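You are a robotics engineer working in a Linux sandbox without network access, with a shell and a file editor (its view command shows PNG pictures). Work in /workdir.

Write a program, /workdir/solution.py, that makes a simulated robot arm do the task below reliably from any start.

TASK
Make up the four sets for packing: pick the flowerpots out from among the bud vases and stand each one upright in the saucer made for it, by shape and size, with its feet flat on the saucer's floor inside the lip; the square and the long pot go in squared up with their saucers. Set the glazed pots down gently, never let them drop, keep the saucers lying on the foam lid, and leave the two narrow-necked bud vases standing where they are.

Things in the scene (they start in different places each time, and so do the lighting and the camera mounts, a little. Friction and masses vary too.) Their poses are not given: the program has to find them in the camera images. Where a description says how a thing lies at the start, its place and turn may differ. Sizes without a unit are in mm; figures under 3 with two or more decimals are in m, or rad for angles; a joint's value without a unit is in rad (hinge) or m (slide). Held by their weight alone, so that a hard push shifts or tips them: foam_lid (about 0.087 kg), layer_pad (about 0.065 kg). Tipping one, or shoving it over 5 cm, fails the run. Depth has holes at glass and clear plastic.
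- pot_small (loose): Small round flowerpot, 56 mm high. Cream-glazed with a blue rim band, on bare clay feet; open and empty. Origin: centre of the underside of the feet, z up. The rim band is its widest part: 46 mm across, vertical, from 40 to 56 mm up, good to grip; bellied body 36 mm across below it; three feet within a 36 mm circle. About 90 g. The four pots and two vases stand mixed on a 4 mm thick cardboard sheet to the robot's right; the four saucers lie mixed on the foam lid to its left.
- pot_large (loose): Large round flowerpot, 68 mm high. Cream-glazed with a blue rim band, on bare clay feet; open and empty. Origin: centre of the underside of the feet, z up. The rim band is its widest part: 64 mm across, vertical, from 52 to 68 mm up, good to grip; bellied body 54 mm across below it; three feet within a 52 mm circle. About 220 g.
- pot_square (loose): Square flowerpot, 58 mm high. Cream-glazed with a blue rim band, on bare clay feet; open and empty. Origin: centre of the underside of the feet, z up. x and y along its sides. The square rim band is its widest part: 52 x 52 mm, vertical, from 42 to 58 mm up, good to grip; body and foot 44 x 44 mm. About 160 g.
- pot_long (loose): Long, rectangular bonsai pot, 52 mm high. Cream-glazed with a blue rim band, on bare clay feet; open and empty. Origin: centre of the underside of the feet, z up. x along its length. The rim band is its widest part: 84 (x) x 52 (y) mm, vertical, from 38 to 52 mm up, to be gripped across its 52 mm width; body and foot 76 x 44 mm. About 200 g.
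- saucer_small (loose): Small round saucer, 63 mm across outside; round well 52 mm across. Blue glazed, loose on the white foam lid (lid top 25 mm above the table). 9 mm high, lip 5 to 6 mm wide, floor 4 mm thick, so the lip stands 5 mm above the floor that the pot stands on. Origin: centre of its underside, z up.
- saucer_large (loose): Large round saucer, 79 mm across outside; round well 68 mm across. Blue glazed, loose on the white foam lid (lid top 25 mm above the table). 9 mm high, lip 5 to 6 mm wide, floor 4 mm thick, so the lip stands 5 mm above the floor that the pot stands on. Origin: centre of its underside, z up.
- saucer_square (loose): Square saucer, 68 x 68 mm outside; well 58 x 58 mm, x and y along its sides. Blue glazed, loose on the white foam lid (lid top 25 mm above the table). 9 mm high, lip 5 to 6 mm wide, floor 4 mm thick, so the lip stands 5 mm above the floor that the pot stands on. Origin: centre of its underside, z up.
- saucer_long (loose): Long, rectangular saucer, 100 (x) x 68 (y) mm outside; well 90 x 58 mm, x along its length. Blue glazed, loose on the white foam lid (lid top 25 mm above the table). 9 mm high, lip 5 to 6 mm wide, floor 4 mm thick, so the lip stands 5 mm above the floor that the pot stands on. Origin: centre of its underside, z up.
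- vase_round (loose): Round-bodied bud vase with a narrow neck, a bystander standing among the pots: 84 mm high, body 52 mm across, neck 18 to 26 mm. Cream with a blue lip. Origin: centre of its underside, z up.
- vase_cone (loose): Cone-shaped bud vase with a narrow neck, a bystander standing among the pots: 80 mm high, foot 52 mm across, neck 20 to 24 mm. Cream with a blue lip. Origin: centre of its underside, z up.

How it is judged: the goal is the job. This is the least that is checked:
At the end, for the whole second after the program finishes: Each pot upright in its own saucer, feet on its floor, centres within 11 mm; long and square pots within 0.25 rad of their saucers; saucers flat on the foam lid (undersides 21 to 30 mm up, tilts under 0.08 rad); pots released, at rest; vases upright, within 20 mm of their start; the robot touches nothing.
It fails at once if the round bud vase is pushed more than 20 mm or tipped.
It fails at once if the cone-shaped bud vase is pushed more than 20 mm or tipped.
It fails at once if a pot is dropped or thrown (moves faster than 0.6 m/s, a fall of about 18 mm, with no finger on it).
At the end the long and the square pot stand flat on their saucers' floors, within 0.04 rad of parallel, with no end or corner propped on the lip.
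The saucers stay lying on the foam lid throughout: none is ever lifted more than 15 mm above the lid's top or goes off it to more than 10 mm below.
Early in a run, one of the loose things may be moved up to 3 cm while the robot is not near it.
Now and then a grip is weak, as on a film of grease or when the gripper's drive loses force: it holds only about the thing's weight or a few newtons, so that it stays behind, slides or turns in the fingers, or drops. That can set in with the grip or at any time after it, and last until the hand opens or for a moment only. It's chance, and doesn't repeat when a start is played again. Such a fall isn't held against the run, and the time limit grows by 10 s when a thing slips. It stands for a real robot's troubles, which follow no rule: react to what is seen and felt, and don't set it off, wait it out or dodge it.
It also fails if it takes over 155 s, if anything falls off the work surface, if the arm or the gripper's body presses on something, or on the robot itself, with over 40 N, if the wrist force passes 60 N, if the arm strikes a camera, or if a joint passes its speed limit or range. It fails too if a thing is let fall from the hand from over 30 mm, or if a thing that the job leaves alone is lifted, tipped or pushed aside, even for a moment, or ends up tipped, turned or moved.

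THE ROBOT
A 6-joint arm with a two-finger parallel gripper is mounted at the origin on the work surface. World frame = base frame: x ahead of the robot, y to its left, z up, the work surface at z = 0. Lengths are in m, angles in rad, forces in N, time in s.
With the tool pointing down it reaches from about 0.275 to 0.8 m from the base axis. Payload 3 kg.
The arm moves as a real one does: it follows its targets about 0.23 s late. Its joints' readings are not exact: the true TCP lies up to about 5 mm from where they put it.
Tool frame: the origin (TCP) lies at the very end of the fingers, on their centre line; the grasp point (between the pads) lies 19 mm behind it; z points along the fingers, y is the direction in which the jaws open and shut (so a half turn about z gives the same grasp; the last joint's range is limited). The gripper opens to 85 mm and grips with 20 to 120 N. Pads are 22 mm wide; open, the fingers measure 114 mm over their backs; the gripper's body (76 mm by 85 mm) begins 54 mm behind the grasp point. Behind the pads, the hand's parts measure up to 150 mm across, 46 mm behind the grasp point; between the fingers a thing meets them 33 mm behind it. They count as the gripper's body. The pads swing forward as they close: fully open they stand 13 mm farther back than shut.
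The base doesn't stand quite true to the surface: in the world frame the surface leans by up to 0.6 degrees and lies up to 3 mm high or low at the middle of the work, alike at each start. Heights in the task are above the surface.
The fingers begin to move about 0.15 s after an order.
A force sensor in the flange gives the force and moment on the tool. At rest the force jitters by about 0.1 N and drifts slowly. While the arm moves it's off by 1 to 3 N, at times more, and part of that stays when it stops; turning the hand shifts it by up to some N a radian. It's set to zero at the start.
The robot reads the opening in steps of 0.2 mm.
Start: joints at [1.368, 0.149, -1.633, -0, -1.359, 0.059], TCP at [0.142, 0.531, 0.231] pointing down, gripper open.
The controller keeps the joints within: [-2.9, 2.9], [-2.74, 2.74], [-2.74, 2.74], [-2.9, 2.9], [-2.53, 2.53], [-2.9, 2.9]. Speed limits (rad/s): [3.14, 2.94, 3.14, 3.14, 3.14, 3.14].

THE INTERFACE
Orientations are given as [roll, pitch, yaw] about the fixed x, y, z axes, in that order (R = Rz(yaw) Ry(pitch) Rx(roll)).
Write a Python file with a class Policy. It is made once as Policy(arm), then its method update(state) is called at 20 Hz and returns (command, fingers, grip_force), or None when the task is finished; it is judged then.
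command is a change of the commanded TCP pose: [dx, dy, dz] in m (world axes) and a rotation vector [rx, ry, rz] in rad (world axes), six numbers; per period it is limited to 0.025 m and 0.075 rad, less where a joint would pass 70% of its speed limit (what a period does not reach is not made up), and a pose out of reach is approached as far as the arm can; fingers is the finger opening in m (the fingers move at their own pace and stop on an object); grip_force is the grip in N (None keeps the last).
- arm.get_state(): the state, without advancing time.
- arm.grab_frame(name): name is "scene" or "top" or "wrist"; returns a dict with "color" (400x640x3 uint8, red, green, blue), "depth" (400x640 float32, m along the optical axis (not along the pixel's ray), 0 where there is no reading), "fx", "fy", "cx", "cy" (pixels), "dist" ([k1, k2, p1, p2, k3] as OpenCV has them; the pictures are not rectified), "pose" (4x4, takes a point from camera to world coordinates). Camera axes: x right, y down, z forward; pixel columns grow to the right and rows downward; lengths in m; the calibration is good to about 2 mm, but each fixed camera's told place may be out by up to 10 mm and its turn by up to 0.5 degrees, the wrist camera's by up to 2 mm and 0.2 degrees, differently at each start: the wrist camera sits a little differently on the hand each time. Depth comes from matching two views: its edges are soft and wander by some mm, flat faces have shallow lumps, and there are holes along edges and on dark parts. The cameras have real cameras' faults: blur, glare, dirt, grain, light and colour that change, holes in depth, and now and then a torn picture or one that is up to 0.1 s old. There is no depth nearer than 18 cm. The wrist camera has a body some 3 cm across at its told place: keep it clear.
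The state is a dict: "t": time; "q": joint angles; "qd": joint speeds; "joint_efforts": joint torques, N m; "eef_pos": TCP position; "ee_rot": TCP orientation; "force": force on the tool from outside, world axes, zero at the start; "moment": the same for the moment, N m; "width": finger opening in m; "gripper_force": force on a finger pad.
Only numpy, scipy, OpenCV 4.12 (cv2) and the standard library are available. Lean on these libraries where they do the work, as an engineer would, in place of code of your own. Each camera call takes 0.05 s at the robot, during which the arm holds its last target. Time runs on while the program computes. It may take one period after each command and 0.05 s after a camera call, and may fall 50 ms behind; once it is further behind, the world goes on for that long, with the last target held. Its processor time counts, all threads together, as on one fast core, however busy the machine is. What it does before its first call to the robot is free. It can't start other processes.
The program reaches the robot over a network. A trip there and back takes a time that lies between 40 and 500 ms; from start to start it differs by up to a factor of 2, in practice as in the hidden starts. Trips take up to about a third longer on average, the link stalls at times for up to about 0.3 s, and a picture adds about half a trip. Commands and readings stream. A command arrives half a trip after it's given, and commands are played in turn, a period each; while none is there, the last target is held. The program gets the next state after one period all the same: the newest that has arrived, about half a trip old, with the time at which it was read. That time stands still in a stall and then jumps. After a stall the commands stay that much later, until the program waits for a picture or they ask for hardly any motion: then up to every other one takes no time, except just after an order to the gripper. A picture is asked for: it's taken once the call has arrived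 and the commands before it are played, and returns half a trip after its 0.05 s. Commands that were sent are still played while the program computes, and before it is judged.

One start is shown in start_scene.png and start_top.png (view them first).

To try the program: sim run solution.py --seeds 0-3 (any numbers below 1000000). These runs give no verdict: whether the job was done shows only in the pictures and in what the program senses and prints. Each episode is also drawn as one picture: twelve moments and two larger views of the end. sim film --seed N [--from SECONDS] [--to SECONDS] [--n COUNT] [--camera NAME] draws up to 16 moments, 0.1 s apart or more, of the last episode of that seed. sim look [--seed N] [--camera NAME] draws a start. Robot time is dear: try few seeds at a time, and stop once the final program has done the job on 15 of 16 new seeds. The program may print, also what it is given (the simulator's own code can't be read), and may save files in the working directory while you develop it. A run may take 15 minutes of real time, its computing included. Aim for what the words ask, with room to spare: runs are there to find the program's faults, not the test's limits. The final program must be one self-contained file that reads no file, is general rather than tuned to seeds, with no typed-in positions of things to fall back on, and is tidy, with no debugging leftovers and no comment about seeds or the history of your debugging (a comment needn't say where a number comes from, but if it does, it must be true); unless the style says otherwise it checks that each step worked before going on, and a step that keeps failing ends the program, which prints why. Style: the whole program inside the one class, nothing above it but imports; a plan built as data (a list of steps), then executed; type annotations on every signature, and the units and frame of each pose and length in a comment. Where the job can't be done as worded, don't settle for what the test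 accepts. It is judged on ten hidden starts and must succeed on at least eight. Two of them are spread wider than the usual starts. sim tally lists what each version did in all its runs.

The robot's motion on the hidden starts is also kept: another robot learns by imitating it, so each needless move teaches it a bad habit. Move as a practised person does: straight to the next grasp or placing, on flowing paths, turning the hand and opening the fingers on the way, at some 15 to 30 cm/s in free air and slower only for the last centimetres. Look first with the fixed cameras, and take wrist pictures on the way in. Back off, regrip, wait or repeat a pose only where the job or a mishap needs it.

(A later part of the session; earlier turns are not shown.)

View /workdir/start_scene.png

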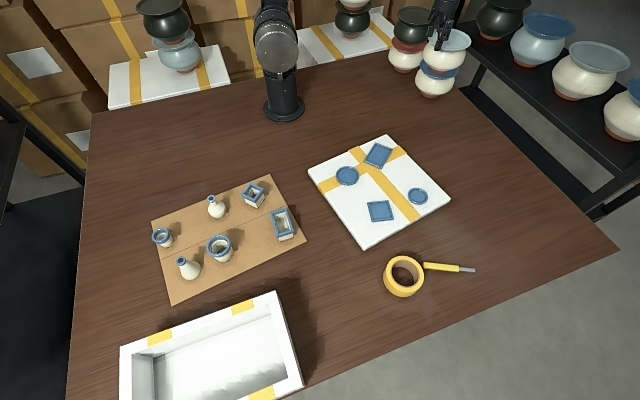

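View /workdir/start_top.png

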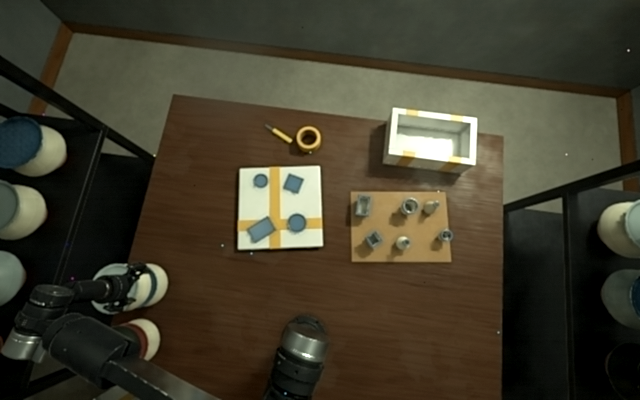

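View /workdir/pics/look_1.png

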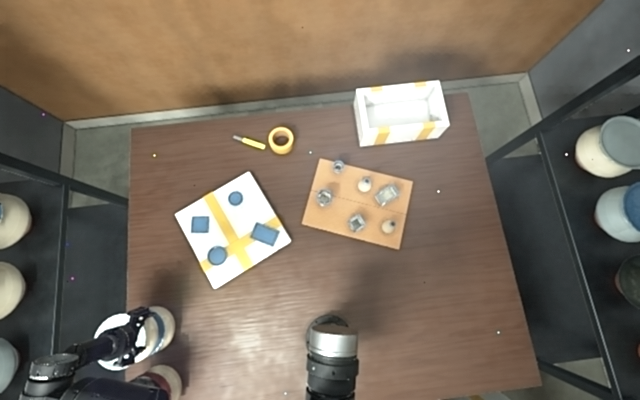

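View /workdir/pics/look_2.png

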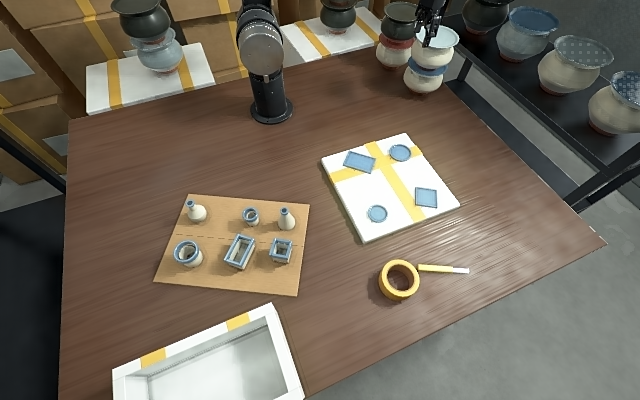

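```bash
cd /workdir && cat > dev/p1.py <<'E'
import numpy as np, pickle, time, cv2
from scipy.spatial.transform import Rotation as R
def cloud(f):
    h,w=f['depth'].shape
    u,v=np.meshgrid(np.arange(w),np.arange(h))
    P=np.dstack([(u-f['cx'])/f['fx'],(v-f['cy'])/f['fy'],np.ones((h,w))])*f['depth'][...,None]
    return P@f['pose'][:3,:3].T+f['pose'][:3,3]
class Policy:
    def __init__(s, arm):
        s.arm=arm; s.g=s.run(); s.log=[]; s.fr=[]; s.w=.085
    def update(s, st):
        s.st=st
        c=next(s.g,None)
        if c is None:
            pickle.dump((s.fr,s.log),open('/workdir/dev/p1_%d.pkl'%(time.time()%100000),'wb')); return None
        s.log.append((st,s.c.copy(),s.w))
        return c,s.w,40
    def pic(s,n,tag):
        t0=s.st['t'];f=s.arm.grab_frame(n); f['tag']=tag; f['name']=n; f['st']=s.arm.get_state(); f['t0']=t0; s.fr.append(f); return f
    def go(s,p,T,pics=()):
        a=s.c.copy();p=np.array(p);n=int(T/.05)
        for i in range(1,n+1):
            u=i/n;u=u*u*(3-2*u);q=a+(p-a)*u;d=q-s.c;s.c=q
            yield np.r_[d[:3],0,0,d[3]]
            if i in pics: s.pic('wrist','move')
    def wait(s,n):
        for i in range(n): yield np.zeros(6)
    def run(s):
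        s.c=np.r_[s.st['eef_pos'],s.st['ee_rot'][2]]
        f=s.pic('top','start');s.pic('scene','start')
        P=cloud(f).reshape(-1,3);w=(P[:,0]>.22)&(P[:,0]<.7)
        lid=np.median(P[w&(P[:,1]>0)&(P[:,1]<.55)&(P[:,2]>.017)&(P[:,2]<.04)],0)
        pots=P[w&(P[:,1]<0)&(P[:,1]>-.6)&(P[:,2]>.045)&(P[:,2]<.1)].mean(0)
        print(lid,pots)
        yield from s.go([lid[0],lid[1],.23,.5],1.8,(28,))
        s.pic('wrist','arr');yield from s.wait(10);s.pic('wrist','still')
        yield from s.go([lid[0]+.03,lid[1]-.05,.13,0],.8)
        yield from s.wait(10);s.pic('wrist','still')
        yield from s.go([pots[0],pots[1],.17,-.5],2.4,(24,40))
        s.pic('wrist','arr');yield from s.wait(10);s.pic('wrist','still')
        s.w=.05
        yield from s.go([pots[0],pots[1],.13,-.5],.5)
        yield from s.wait(10);s.pic('wrist','still')
E
sim run dev/p1.py --seeds 0-2; ls dev pics
```

```text
seed 0: ran (10.45 s)
  peaks (forces smoothed over 0.04 s; joint_speed as a share of its limit): {'wrist_N': 1.24, 'joint_speed': 0.22}
  printed:
    [0.46445073 0.27973131 0.02525151] [ 0.47210207 -0.32166843  0.05839038]
seed 1: ran (10.5 s)
  peaks (forces smoothed over 0.04 s; joint_speed as a share of its limit): {'wrist_N': 1.02, 'joint_speed': 0.2}
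  printed:
    [0.4214679  0.33732536 0.01907697] [ 0.48638397 -0.1613205   0.05727633]
seed 2: ran (10.68 s)
  peaks (forces smoothed over 0.04 s; joint_speed as a share of its limit): {'wrist_N': 1.18, 'joint_speed': 0.24}
  printed:
    [0.49567935 0.2405286  0.02786883] [ 0.51195875 -0.2806946   0.05914275]
seed 0 drawn, picture: /workdir/pics/film_4_0.png
seed 1 drawn, picture: /workdir/pics/film_4_1.png
seed 2 drawn, picture: /workdir/pics/film_4_2.png
3 run
dev:
a.png
b.png
p0.py
p0_22722.pkl
p1.py
p1_22858.pkl
u.py
v0.py
v1.py

pics:
film_4_0.png
film_4_1.png
film_4_2.png
look_1.png
look_2.png
```

```bash
cd /workdir && cat > dev/v2.py <<'E'
from u import *
import sys
fr,log=pickle.load(open(sys.argv[1],'rb'))
w=[f for f in fr if f['name']=='wrist']
for f in fr: print(f['name'],f['tag'],round(f['t0'],3),round(f['st']['t'],3),f['st']['eef_pos'].round(4),f['pose'][:3,3].round(4))
im=[np.vstack([f['color'][...,::-1],zimg(f)]) for f in w]
while len(im)%3: im.append(im[0]*0)
cv2.imwrite('dev/a.png',np.vstack([np.hstack(im[i:i+3]) for i in range(0,6,3)]))
cv2.imwrite('dev/b.png',np.hstack(im[6:9]))
for st,c,wd in log[::2]: print('%.3f'%st['t'],c.round(4),st['eef_pos'].round(4),st['ee_rot'].round(3),st['force'].round(1),st['q'].round(2),round(st['width'],4),wd)
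E
python3 dev/v2.py dev/p1_22858.pkl
```

View /workdir/dev/a.png

View /workdir/dev/b.png

View /workdir/pics/film_4_0.png

```text
top start 0.0 0.117 [0.1423 0.531  0.2308] [ 0.2662 -0.0112  1.1811]
scene start 0.0 0.267 [0.1423 0.531  0.2307] [ 0.9552 -0.2156  0.8087]
wrist move 1.675 1.842 [0.3878 0.3373 0.2322] [0.4261 0.3999 0.3758]
wrist arr 2.233 2.392 [0.4567 0.2868 0.2304] [0.5133 0.3296 0.3749]
wrist still 2.892 3.05 [0.4646 0.2802 0.2305] [0.5298 0.3154 0.3745]
wrist still 4.333 4.492 [0.4947 0.2304 0.1314] [0.5689 0.2301 0.2758]
wrist move 5.675 5.85 [ 0.4889 -0.0036  0.1473] [0.5617 0.0103 0.2896]
wrist move 6.65 6.792 [ 0.4748 -0.251   0.1665] [ 0.542  -0.265   0.3097]
wrist arr 7.133 7.283 [ 0.4727 -0.3119  0.1699] [ 0.5381 -0.3404  0.3138]
wrist still 7.792 7.925 [ 0.4722 -0.3212  0.1705] [ 0.5371 -0.3572  0.3144]
wrist still 8.933 9.125 [ 0.4723 -0.3215  0.1309] [ 0.5371 -0.3575  0.275 ]
0.000 [0.143  0.5305 0.2308 1.3072] [0.1423 0.531  0.2308] [-3.142e+00  1.000e-03  1.309e+00] [0. 0. 0.] [ 1.37  0.15 -1.63  0.   -1.36  0.06] 0.0854 0.085
0.375 [0.1486 0.5261 0.2307 1.2931] [0.1423 0.531  0.2308] [-3.142e+00  1.000e-03  1.309e+00] [-0.  -0.1  0.2] [ 1.37  0.15 -1.63  0.   -1.36  0.06] 0.0854 0.085
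0.467 [0.1592 0.5178 0.2307 1.2665] [0.1423 0.531  0.2308] [-3.142e+00  1.000e-03  1.309e+00] [-0.2  0.   0.1] [ 1.37  0.15 -1.63  0.   -1.36  0.06] 0.0854 0.085
0.575 [0.1741 0.5062 0.2307 1.2291] [0.1423 0.531  0.2307] [-3.142e+00  1.000e-03  1.309e+00] [-0.3  0.2 -0.4] [ 1.37  0.15 -1.63  0.   -1.36  0.06] 0.085 0.085
0.675 [0.1926 0.4918 0.2306 1.1826] [0.1454 0.53   0.2315] [-3.141 -0.     1.302] [-1.6  1.2 -0.1] [ 1.36  0.15 -1.63  0.   -1.36  0.06] 0.085 0.085
0.767 [0.2141 0.475  0.2306 1.1286] [0.1526 0.5244 0.2319] [-3.142  0.     1.284] [-1.8  0.7  0.9] [ 1.35  0.14 -1.64  0.   -1.36  0.06] 0.085 0.085
0.858 [0.238  0.4564 0.2305 1.0687] [0.1635 0.5148 0.2315] [3.142e+00 2.000e-03 1.256e+00] [ 0.  -1.  -0.3] [ 1.32  0.13 -1.66  0.   -1.36  0.07] 0.085 0.085
0.967 [0.2635 0.4365 0.2305 1.0047] [0.1807 0.5015 0.2315] [3.142e+00 2.000e-03 1.214e+00] [-0.8 -0.2 -0.9] [ 1.29  0.11 -1.68  0.   -1.36  0.07] 0.085 0.085
1.075 [0.2899 0.4158 0.2304 0.9382] [0.2014 0.4858 0.2317] [3.142e+00 1.000e-03 1.162e+00] [-0.3  0.8 -0.2] [ 1.24  0.09 -1.7   0.   -1.36  0.08] 0.085 0.085
1.150 [0.3168 0.3949 0.2303 0.8708] [0.2175 0.4735 0.2317] [3.142e+00 1.000e-03 1.122e+00] [ 1.1  0.  -0.4] [ 1.2   0.07 -1.71  0.   -1.36  0.08] 0.085 0.085
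1.275 [0.3433 0.3743 0.2303 0.8043] [0.2471 0.4509 0.2317] [3.142e+00 1.000e-03 1.049e+00] [ 0.6 -0.2  0.2] [ 1.13  0.06 -1.73  0.   -1.35  0.08] 0.085 0.085
1.367 [0.3688 0.3544 0.2302 0.7403] [0.2703 0.433  0.2318] [-3.142e+00  1.000e-03  9.910e-01] [ 1.1  1.6 -1. ] [ 1.08  0.05 -1.74  0.   -1.35  0.09] 0.085 0.085
1.467 [0.3926 0.3358 0.2302 0.6804] [0.2964 0.413  0.2318] [-3.142e+00  1.000e-03  9.250e-01] [ 1.8 -0.4 -0.3] [ 1.01  0.04 -1.75  0.   -1.35  0.09] 0.085 0.085
1.575 [0.4141 0.319  0.2301 0.6264] [0.3246 0.3907 0.2319] [-3.142  0.     0.854] [ 2.2 -0.3  0. ] [ 0.94  0.04 -1.75  0.   -1.35  0.09] 0.085 0.085
1.675 [0.4326 0.3045 0.2301 0.5799] [0.349  0.3692 0.2318] [-3.142  0.     0.789] [ 2.2 -1.9  0.1] [ 0.88  0.04 -1.75  0.   -1.35  0.09] 0.085 0.085
1.942 [0.4475 0.2929 0.23   0.5425] [0.4057 0.3231 0.232 ] [-3.141e+00 -1.000e-03  6.440e-01] [ 5.  -2.1 -0.5] [ 0.73  0.07 -1.72  0.   -1.35  0.09] 0.085 0.085
2.042 [0.4581 0.2847 0.23   0.5159] [0.4166 0.3145 0.2318] [-3.141e+00 -1.000e-03  6.160e-01] [ 3.6 -1.8 -0.7] [ 0.71  0.07 -1.71  0.   -1.35  0.09] 0.085 0.085
2.133 [0.4637 0.2803 0.23   0.5018] [0.4278 0.3072 0.2318] [-3.141e+00 -2.000e-03  5.900e-01] [ 3.4 -1.6 -0.1] [ 0.68  0.09 -1.7   0.   -1.35  0.09] 0.085 0.085
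2.233 [0.4645 0.2797 0.23   0.5   ] [0.4409 0.2984 0.2314] [-3.141e+00 -2.000e-03  5.590e-01] [ 3.4 -1.7 -0.1] [ 0.66  0.1  -1.69  0.   -1.35  0.1 ] 0.085 0.085
2.492 [0.4645 0.2797 0.23   0.5   ] [0.4615 0.283  0.2302] [-3.141e+00 -2.000e-03  5.090e-01] [ 4.  -3.3 -1.2] [ 0.61  0.13 -1.66  0.   -1.35  0.1 ] 0.085 0.085
2.575 [0.4645 0.2797 0.23   0.5   ] [0.4633 0.2816 0.2303] [-3.141e+00 -2.000e-03  5.040e-01] [ 4.3 -2.9 -0. ] [ 0.61  0.13 -1.66  0.   -1.35  0.1 ] 0.085 0.085
2.692 [0.4645 0.2797 0.23   0.5   ] [0.4644 0.281  0.2305] [-3.141e+00 -3.000e-03  5.020e-01] [ 4.3 -2.4 -0.4] [ 0.6   0.13 -1.66  0.   -1.35  0.1 ] 0.085 0.085
2.783 [0.4645 0.2797 0.23   0.5   ] [0.4643 0.2805 0.2306] [-3.141e+00 -1.000e-03  5.010e-01] [ 4.4 -2.5 -1.1] [ 0.6   0.13 -1.66  0.   -1.35  0.1 ] 0.085 0.085
2.892 [0.4648 0.2792 0.2289 0.4944] [0.4644 0.2804 0.2306] [-3.141e+00 -1.000e-03  5.010e-01] [ 3.9 -3.  -0.4] [ 0.6   0.13 -1.66  0.   -1.36  0.1 ] 0.085 0.085
3.133 [0.4672 0.2751 0.2208 0.4539] [0.4646 0.2802 0.2305] [-3.141e+00 -1.000e-03  5.000e-01] [ 4.1 -2.4 -0.8] [ 0.6   0.13 -1.66  0.   -1.36  0.1 ] 0.085 0.085
3.242 [0.4714 0.2681 0.2068 0.384 ] [0.4647 0.2801 0.2305] [-3.141e+00 -1.000e-03  4.990e-01] [ 4.1 -2.5 -0.3] [ 0.6   0.13 -1.66  0.   -1.36  0.1 ] 0.085 0.085
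3.350 [0.4767 0.2594 0.1893 0.2966] [0.4653 0.279  0.2299] [-3.142e+00  1.000e-03  4.860e-01] [ 3.7 -2.9  0.4] [ 0.6   0.13 -1.66  0.   -1.36  0.11] 0.085 0.085
3.450 [0.4822 0.2501 0.1707 0.2034] [0.4685 0.2766 0.2259] [-3.141e+00 -3.000e-03  4.530e-01] [ 3.7 -2.3  1.6] [ 0.59  0.13 -1.66  0.   -1.34  0.14] 0.085 0.085
3.550 [0.4875 0.2413 0.1532 0.116 ] [0.4723 0.2713 0.2145] [-3.141 -0.004  0.397] [ 4.3 -3.5 -0.3] [ 0.58  0.14 -1.67  0.   -1.32  0.18] 0.085 0.085
3.642 [0.4917 0.2343 0.1392 0.0461] [0.4763 0.2645 0.2007] [-3.141e+00 -3.000e-03  3.300e-01] [ 3.9 -3.6 -1. ] [ 0.57  0.15 -1.69  0.   -1.29  0.24] 0.085 0.085
3.750 [0.4941 0.2303 0.1311 0.0056] [0.4818 0.2555 0.1825] [-3.141e+00 -2.000e-03  2.400e-01] [ 4.8 -4.  -0.9] [ 0.55  0.17 -1.71  0.   -1.26  0.31] 0.085 0.085
3.850 [0.4945 0.2297 0.13   0.    ] [0.4868 0.2472 0.1658] [-3.141e+00 -2.000e-03  1.590e-01] [ 5.2 -5.1  0.3] [ 0.53  0.18 -1.73  0.   -1.23  0.37] 0.085 0.085
3.950 [0.4945 0.2297 0.13   0.    ] [0.4909 0.24   0.1515] [-3.141e+00 -1.000e-03  9.100e-02] [ 5.  -5.1 -0.7] [ 0.51  0.2  -1.74  0.   -1.2   0.42] 0.085 0.085
4.050 [0.4945 0.2297 0.13   0.    ] [0.4935 0.2349 0.1418] [-3.141 -0.     0.045] [ 5.2 -5.4 -0.8] [ 0.5   0.21 -1.75  0.   -1.18  0.46] 0.085 0.085
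4.142 [0.4945 0.2297 0.13   0.    ] [0.4947 0.2325 0.1367] [-3.141 -0.     0.022] [ 5.  -6.1 -0.4] [ 0.5   0.22 -1.75  0.   -1.17  0.48] 0.085 0.085
4.250 [0.4945 0.2297 0.13   0.    ] [0.4949 0.2312 0.1337] [-3.141e+00 -1.000e-03  9.000e-03] [ 5.8 -5.9  0.3] [ 0.5   0.22 -1.76  0.   -1.17  0.49] 0.085 0.085
4.333 [ 0.4944  0.229   0.1301 -0.0007] [0.4948 0.2307 0.1325] [-3.141e+00 -1.000e-03  4.000e-03] [ 4.8 -5.7 -0.5] [ 0.5   0.22 -1.76  0.   -1.16  0.49] 0.085 0.085
4.575 [ 0.4942  0.2233  0.1305 -0.0059] [0.4946 0.2302 0.1311] [-3.141e+00 -0.000e+00  1.000e-03] [ 5.  -5.7 -0.2] [ 0.49  0.22 -1.76  0.   -1.16  0.49] 0.085 0.085
4.683 [ 0.4937  0.2123  0.1313 -0.0158] [0.4946 0.23   0.1308] [-3.141 -0.     0.   ] [ 4.5 -5.9  0.5] [ 0.49  0.22 -1.76  0.   -1.16  0.49] 0.085 0.085
4.775 [ 0.4931  0.1967  0.1324 -0.03  ] [0.4944 0.2289 0.1302] [ 3.141e+00  1.000e-03 -2.000e-03] [ 4.8 -6.   0.2] [ 0.49  0.22 -1.76  0.   -1.16  0.49] 0.085 0.085
4.883 [ 0.4923  0.1768  0.1338 -0.048 ] [0.4934 0.2238 0.1276] [ 3.139  0.006 -0.008] [ 5.2 -5.2 -0.3] [ 0.49  0.22 -1.77  0.   -1.16  0.49] 0.085 0.085
4.983 [ 0.4914  0.1533  0.1355 -0.0693] [0.4926 0.2148 0.1271] [ 3.138  0.008 -0.014] [ 5.7 -5.6 -0.3] [ 0.47  0.21 -1.78  0.   -1.16  0.49] 0.085 0.085
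5.092 [ 0.4903  0.1265  0.1375 -0.0936] [0.4927 0.201  0.1299] [ 3.139  0.005 -0.026] [ 4.7 -5.1 -1.1] [ 0.45  0.19 -1.8   0.   -1.16  0.47] 0.085 0.085
5.183 [ 0.4891  0.0971  0.1396 -0.1203] [0.4927 0.1856 0.1325] [ 3.141e+00  2.000e-03 -4.000e-02] [ 4.8 -6.5 -0.7] [ 0.42  0.17 -1.81  0.   -1.16  0.46] 0.085 0.085
5.283 [ 0.4878  0.0655  0.1419 -0.1489] [0.4924 0.1649 0.1346] [ 3.141e+00  1.000e-03 -5.900e-02] [ 5.7 -6.  -0.8] [ 0.39  0.15 -1.83  0.   -1.16  0.44] 0.085 0.085
5.383 [ 0.4864  0.0323  0.1443 -0.1791] [0.492  0.1408 0.1364] [-3.141 -0.    -0.081] [ 5.3 -5.1 -0.1] [ 0.34  0.13 -1.85  0.   -1.16  0.42] 0.085 0.085
5.492 [ 0.4851 -0.0021  0.1468 -0.2103] [0.4918 0.1113 0.1386] [-3.14e+00 -3.00e-03 -1.07e-01] [ 5.2 -6.8  0.5] [ 0.29  0.1  -1.87  0.   -1.16  0.39] 0.085 0.085
5.583 [ 0.4836 -0.0372  0.1494 -0.242 ] [0.4918 0.0841 0.1407] [-3.139 -0.006 -0.132] [ 4.3 -6.3  0.2] [ 0.23  0.09 -1.89  0.   -1.16  0.37] 0.085 0.085
5.675 [ 0.4822 -0.0723  0.1519 -0.2739] [0.491  0.055  0.1429] [-3.139 -0.007 -0.158] [ 5.5 -6.5  0.4] [ 0.18  0.07 -1.9   0.   -1.16  0.34] 0.085 0.085
5.942 [ 0.4808 -0.1071  0.1544 -0.3054] [ 0.4874 -0.0288  0.149 ] [-3.14  -0.007 -0.237] [ 5.9 -8.5 -0.1] [ 0.01  0.05 -1.91  0.   -1.17  0.24] 0.085 0.085
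6.042 [ 0.4794 -0.141   0.1569 -0.3362] [ 0.4854 -0.0463  0.1496] [-3.14  -0.006 -0.252] [ 5.5 -7.1  0.4] [-0.03  0.05 -1.91  0.   -1.18  0.22] 0.085 0.085
6.150 [ 0.4781 -0.1735  0.1592 -0.3656] [ 0.4817 -0.0688  0.1497] [-3.141e+00 -2.000e-03 -2.710e-01] [ 5.  -6.2 -0.4] [-0.08  0.05 -1.91  0.   -1.18  0.2 ] 0.085 0.085
6.242 [ 0.4769 -0.204   0.1615 -0.3933] [ 0.4805 -0.0932  0.1531] [-3.141 -0.005 -0.293] [ 3.9 -6.9 -0.3] [-0.13  0.05 -1.9   0.   -1.18  0.17] 0.085 0.085
6.333 [ 0.4757 -0.2322  0.1635 -0.4189] [ 0.4803 -0.1201  0.1565] [-3.14  -0.008 -0.318] [ 4.7 -8.1  0.5] [-0.18  0.06 -1.89  0.   -1.19  0.14] 0.085 0.085
6.450 [ 0.4747 -0.2574  0.1653 -0.4417] [ 0.4791 -0.1556  0.1593] [-3.141 -0.008 -0.351] [ 4.6 -7.3 -0.2] [-0.25  0.08 -1.86  0.   -1.2   0.1 ] 0.085 0.085
6.542 [ 0.4738 -0.2792  0.1669 -0.4615] [ 0.478  -0.1833  0.1614] [-3.141 -0.008 -0.376] [ 4.  -8.5  0.1] [-0.3   0.1  -1.83  0.   -1.2   0.07] 0.085 0.085
6.650 [ 0.4731 -0.297   0.1682 -0.4776] [ 0.4766 -0.2145  0.1637] [-3.141 -0.008 -0.405] [ 5.7 -8.7 -0.6] [-0.36  0.12 -1.8   0.   -1.21  0.04] 0.085 0.085
6.900 [ 0.4726 -0.3104  0.1692 -0.4898] [ 0.4735 -0.2716  0.1678] [-3.142 -0.008 -0.458] [ 4.1 -9.9  1.9] [-0.46  0.18 -1.73  0.   -1.22 -0.  ] 0.085 0.085
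7.000 [ 0.4722 -0.3188  0.1698 -0.4974] [ 0.4727 -0.2825  0.1683] [-3.142 -0.004 -0.467] [ 4.4 -8.  -0.5] [-0.48  0.19 -1.71  0.   -1.23 -0.01] 0.085 0.085
7.092 [ 0.4721 -0.3217  0.17   -0.5   ] [ 0.4728 -0.2925  0.1691] [ 3.142e+00 -3.000e-03 -4.750e-01] [ 3.9 -7.8  0.1] [-0.5   0.21 -1.7   0.   -1.24 -0.02] 0.085 0.085
7.317 [ 0.4721 -0.3217  0.17   -0.5   ] [ 0.4725 -0.3141  0.1699] [-3.142e+00 -1.000e-03 -4.940e-01] [ 4.7 -9.3 -0.2] [-0.53  0.24 -1.66  0.   -1.25 -0.04] 0.085 0.085
7.442 [ 0.4721 -0.3217  0.17   -0.5   ] [ 0.4721 -0.3188  0.17  ] [-3.142  0.    -0.498] [ 4.5 -9.  -0.7] [-0.54  0.24 -1.65  0.   -1.25 -0.04] 0.085 0.085
7.542 [ 0.4721 -0.3217  0.17   -0.5   ] [ 0.4721 -0.3202  0.1702] [-3.142  0.    -0.499] [ 5.2 -7.8 -0.2] [-0.54  0.24 -1.65  0.   -1.25 -0.04] 0.085 0.085
7.633 [ 0.4721 -0.3217  0.17   -0.5   ] [ 0.4721 -0.3207  0.1704] [-3.142 -0.    -0.499] [ 5.1 -8.4 -0.2] [-0.54  0.25 -1.65  0.   -1.25 -0.04] 0.085 0.085
7.742 [ 0.4721 -0.3217  0.17   -0.5   ] [ 0.4722 -0.321   0.1705] [-3.142 -0.    -0.5  ] [ 5.1 -8.1 -0.4] [-0.54  0.25 -1.65  0.   -1.25 -0.04] 0.085 0.085
7.992 [ 0.4721 -0.3217  0.1658 -0.5   ] [ 0.4722 -0.3213  0.1705] [-3.142 -0.    -0.5  ] [ 5.2 -8.5 -0.5] [-0.54  0.25 -1.65  0.   -1.25 -0.04] 0.085 0.05
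8.092 [ 0.4721 -0.3217  0.1559 -0.5   ] [ 0.4722 -0.3213  0.1705] [-3.142  0.    -0.5  ] [ 5.2 -7.9 -0.2] [-0.54  0.25 -1.65  0.   -1.25 -0.04] 0.085 0.05
8.175 [ 0.4721 -0.3217  0.1441 -0.5   ] [ 0.4721 -0.3213  0.1703] [-3.142  0.    -0.5  ] [ 5.2 -8.1 -0.3] [-0.54  0.25 -1.65  0.   -1.25 -0.04] 0.0827 0.05
8.283 [ 0.4721 -0.3217  0.1342 -0.5   ] [ 0.4724 -0.3215  0.1684] [-3.141e+00  2.000e-03 -5.000e-01] [ 4.1 -8.4  0.2] [-0.54  0.25 -1.65  0.   -1.25 -0.04] 0.0683 0.05
8.392 [ 0.4721 -0.3217  0.13   -0.5   ] [ 0.4747 -0.3229  0.1615] [ 3.141 -0.005 -0.5  ] [ 4.4 -9.2  0.9] [-0.54  0.26 -1.65  0.   -1.23 -0.04] 0.0524 0.05
8.483 [ 0.4721 -0.3217  0.13   -0.5   ] [ 0.4736 -0.3222  0.1514] [ 3.142e+00 -2.000e-03 -5.000e-01] [ 4.7 -9.3  0.5] [-0.54  0.27 -1.66  0.   -1.21 -0.04] 0.05 0.05
8.517 [ 0.4721 -0.3217  0.13   -0.5   ] [ 0.4731 -0.322   0.1478] [-3.142e+00 -1.000e-03 -5.000e-01] [ 3.9 -9.  -0.2] [-0.54  0.27 -1.67  0.   -1.2  -0.04] 0.05 0.05
8.692 [ 0.4721 -0.3217  0.13   -0.5   ] [ 0.4721 -0.3214  0.1348] [-3.141e+00  1.000e-03 -5.000e-01] [ 4.3 -8.9 -0.3] [-0.54  0.28 -1.68  0.   -1.18 -0.04] 0.05 0.05
8.783 [ 0.4721 -0.3217  0.13   -0.5   ] [ 0.4722 -0.3214  0.1326] [-3.141e+00  1.000e-03 -5.000e-01] [ 5.2 -8.7 -0.2] [-0.54  0.28 -1.68  0.   -1.18 -0.04] 0.05 0.05
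8.892 [ 0.4721 -0.3217  0.13   -0.5   ] [ 0.4723 -0.3215  0.1317] [-3.142 -0.    -0.5  ] [ 4.4 -8.7  0.2] [-0.54  0.28 -1.68  0.   -1.17 -0.04] 0.05 0.05
```

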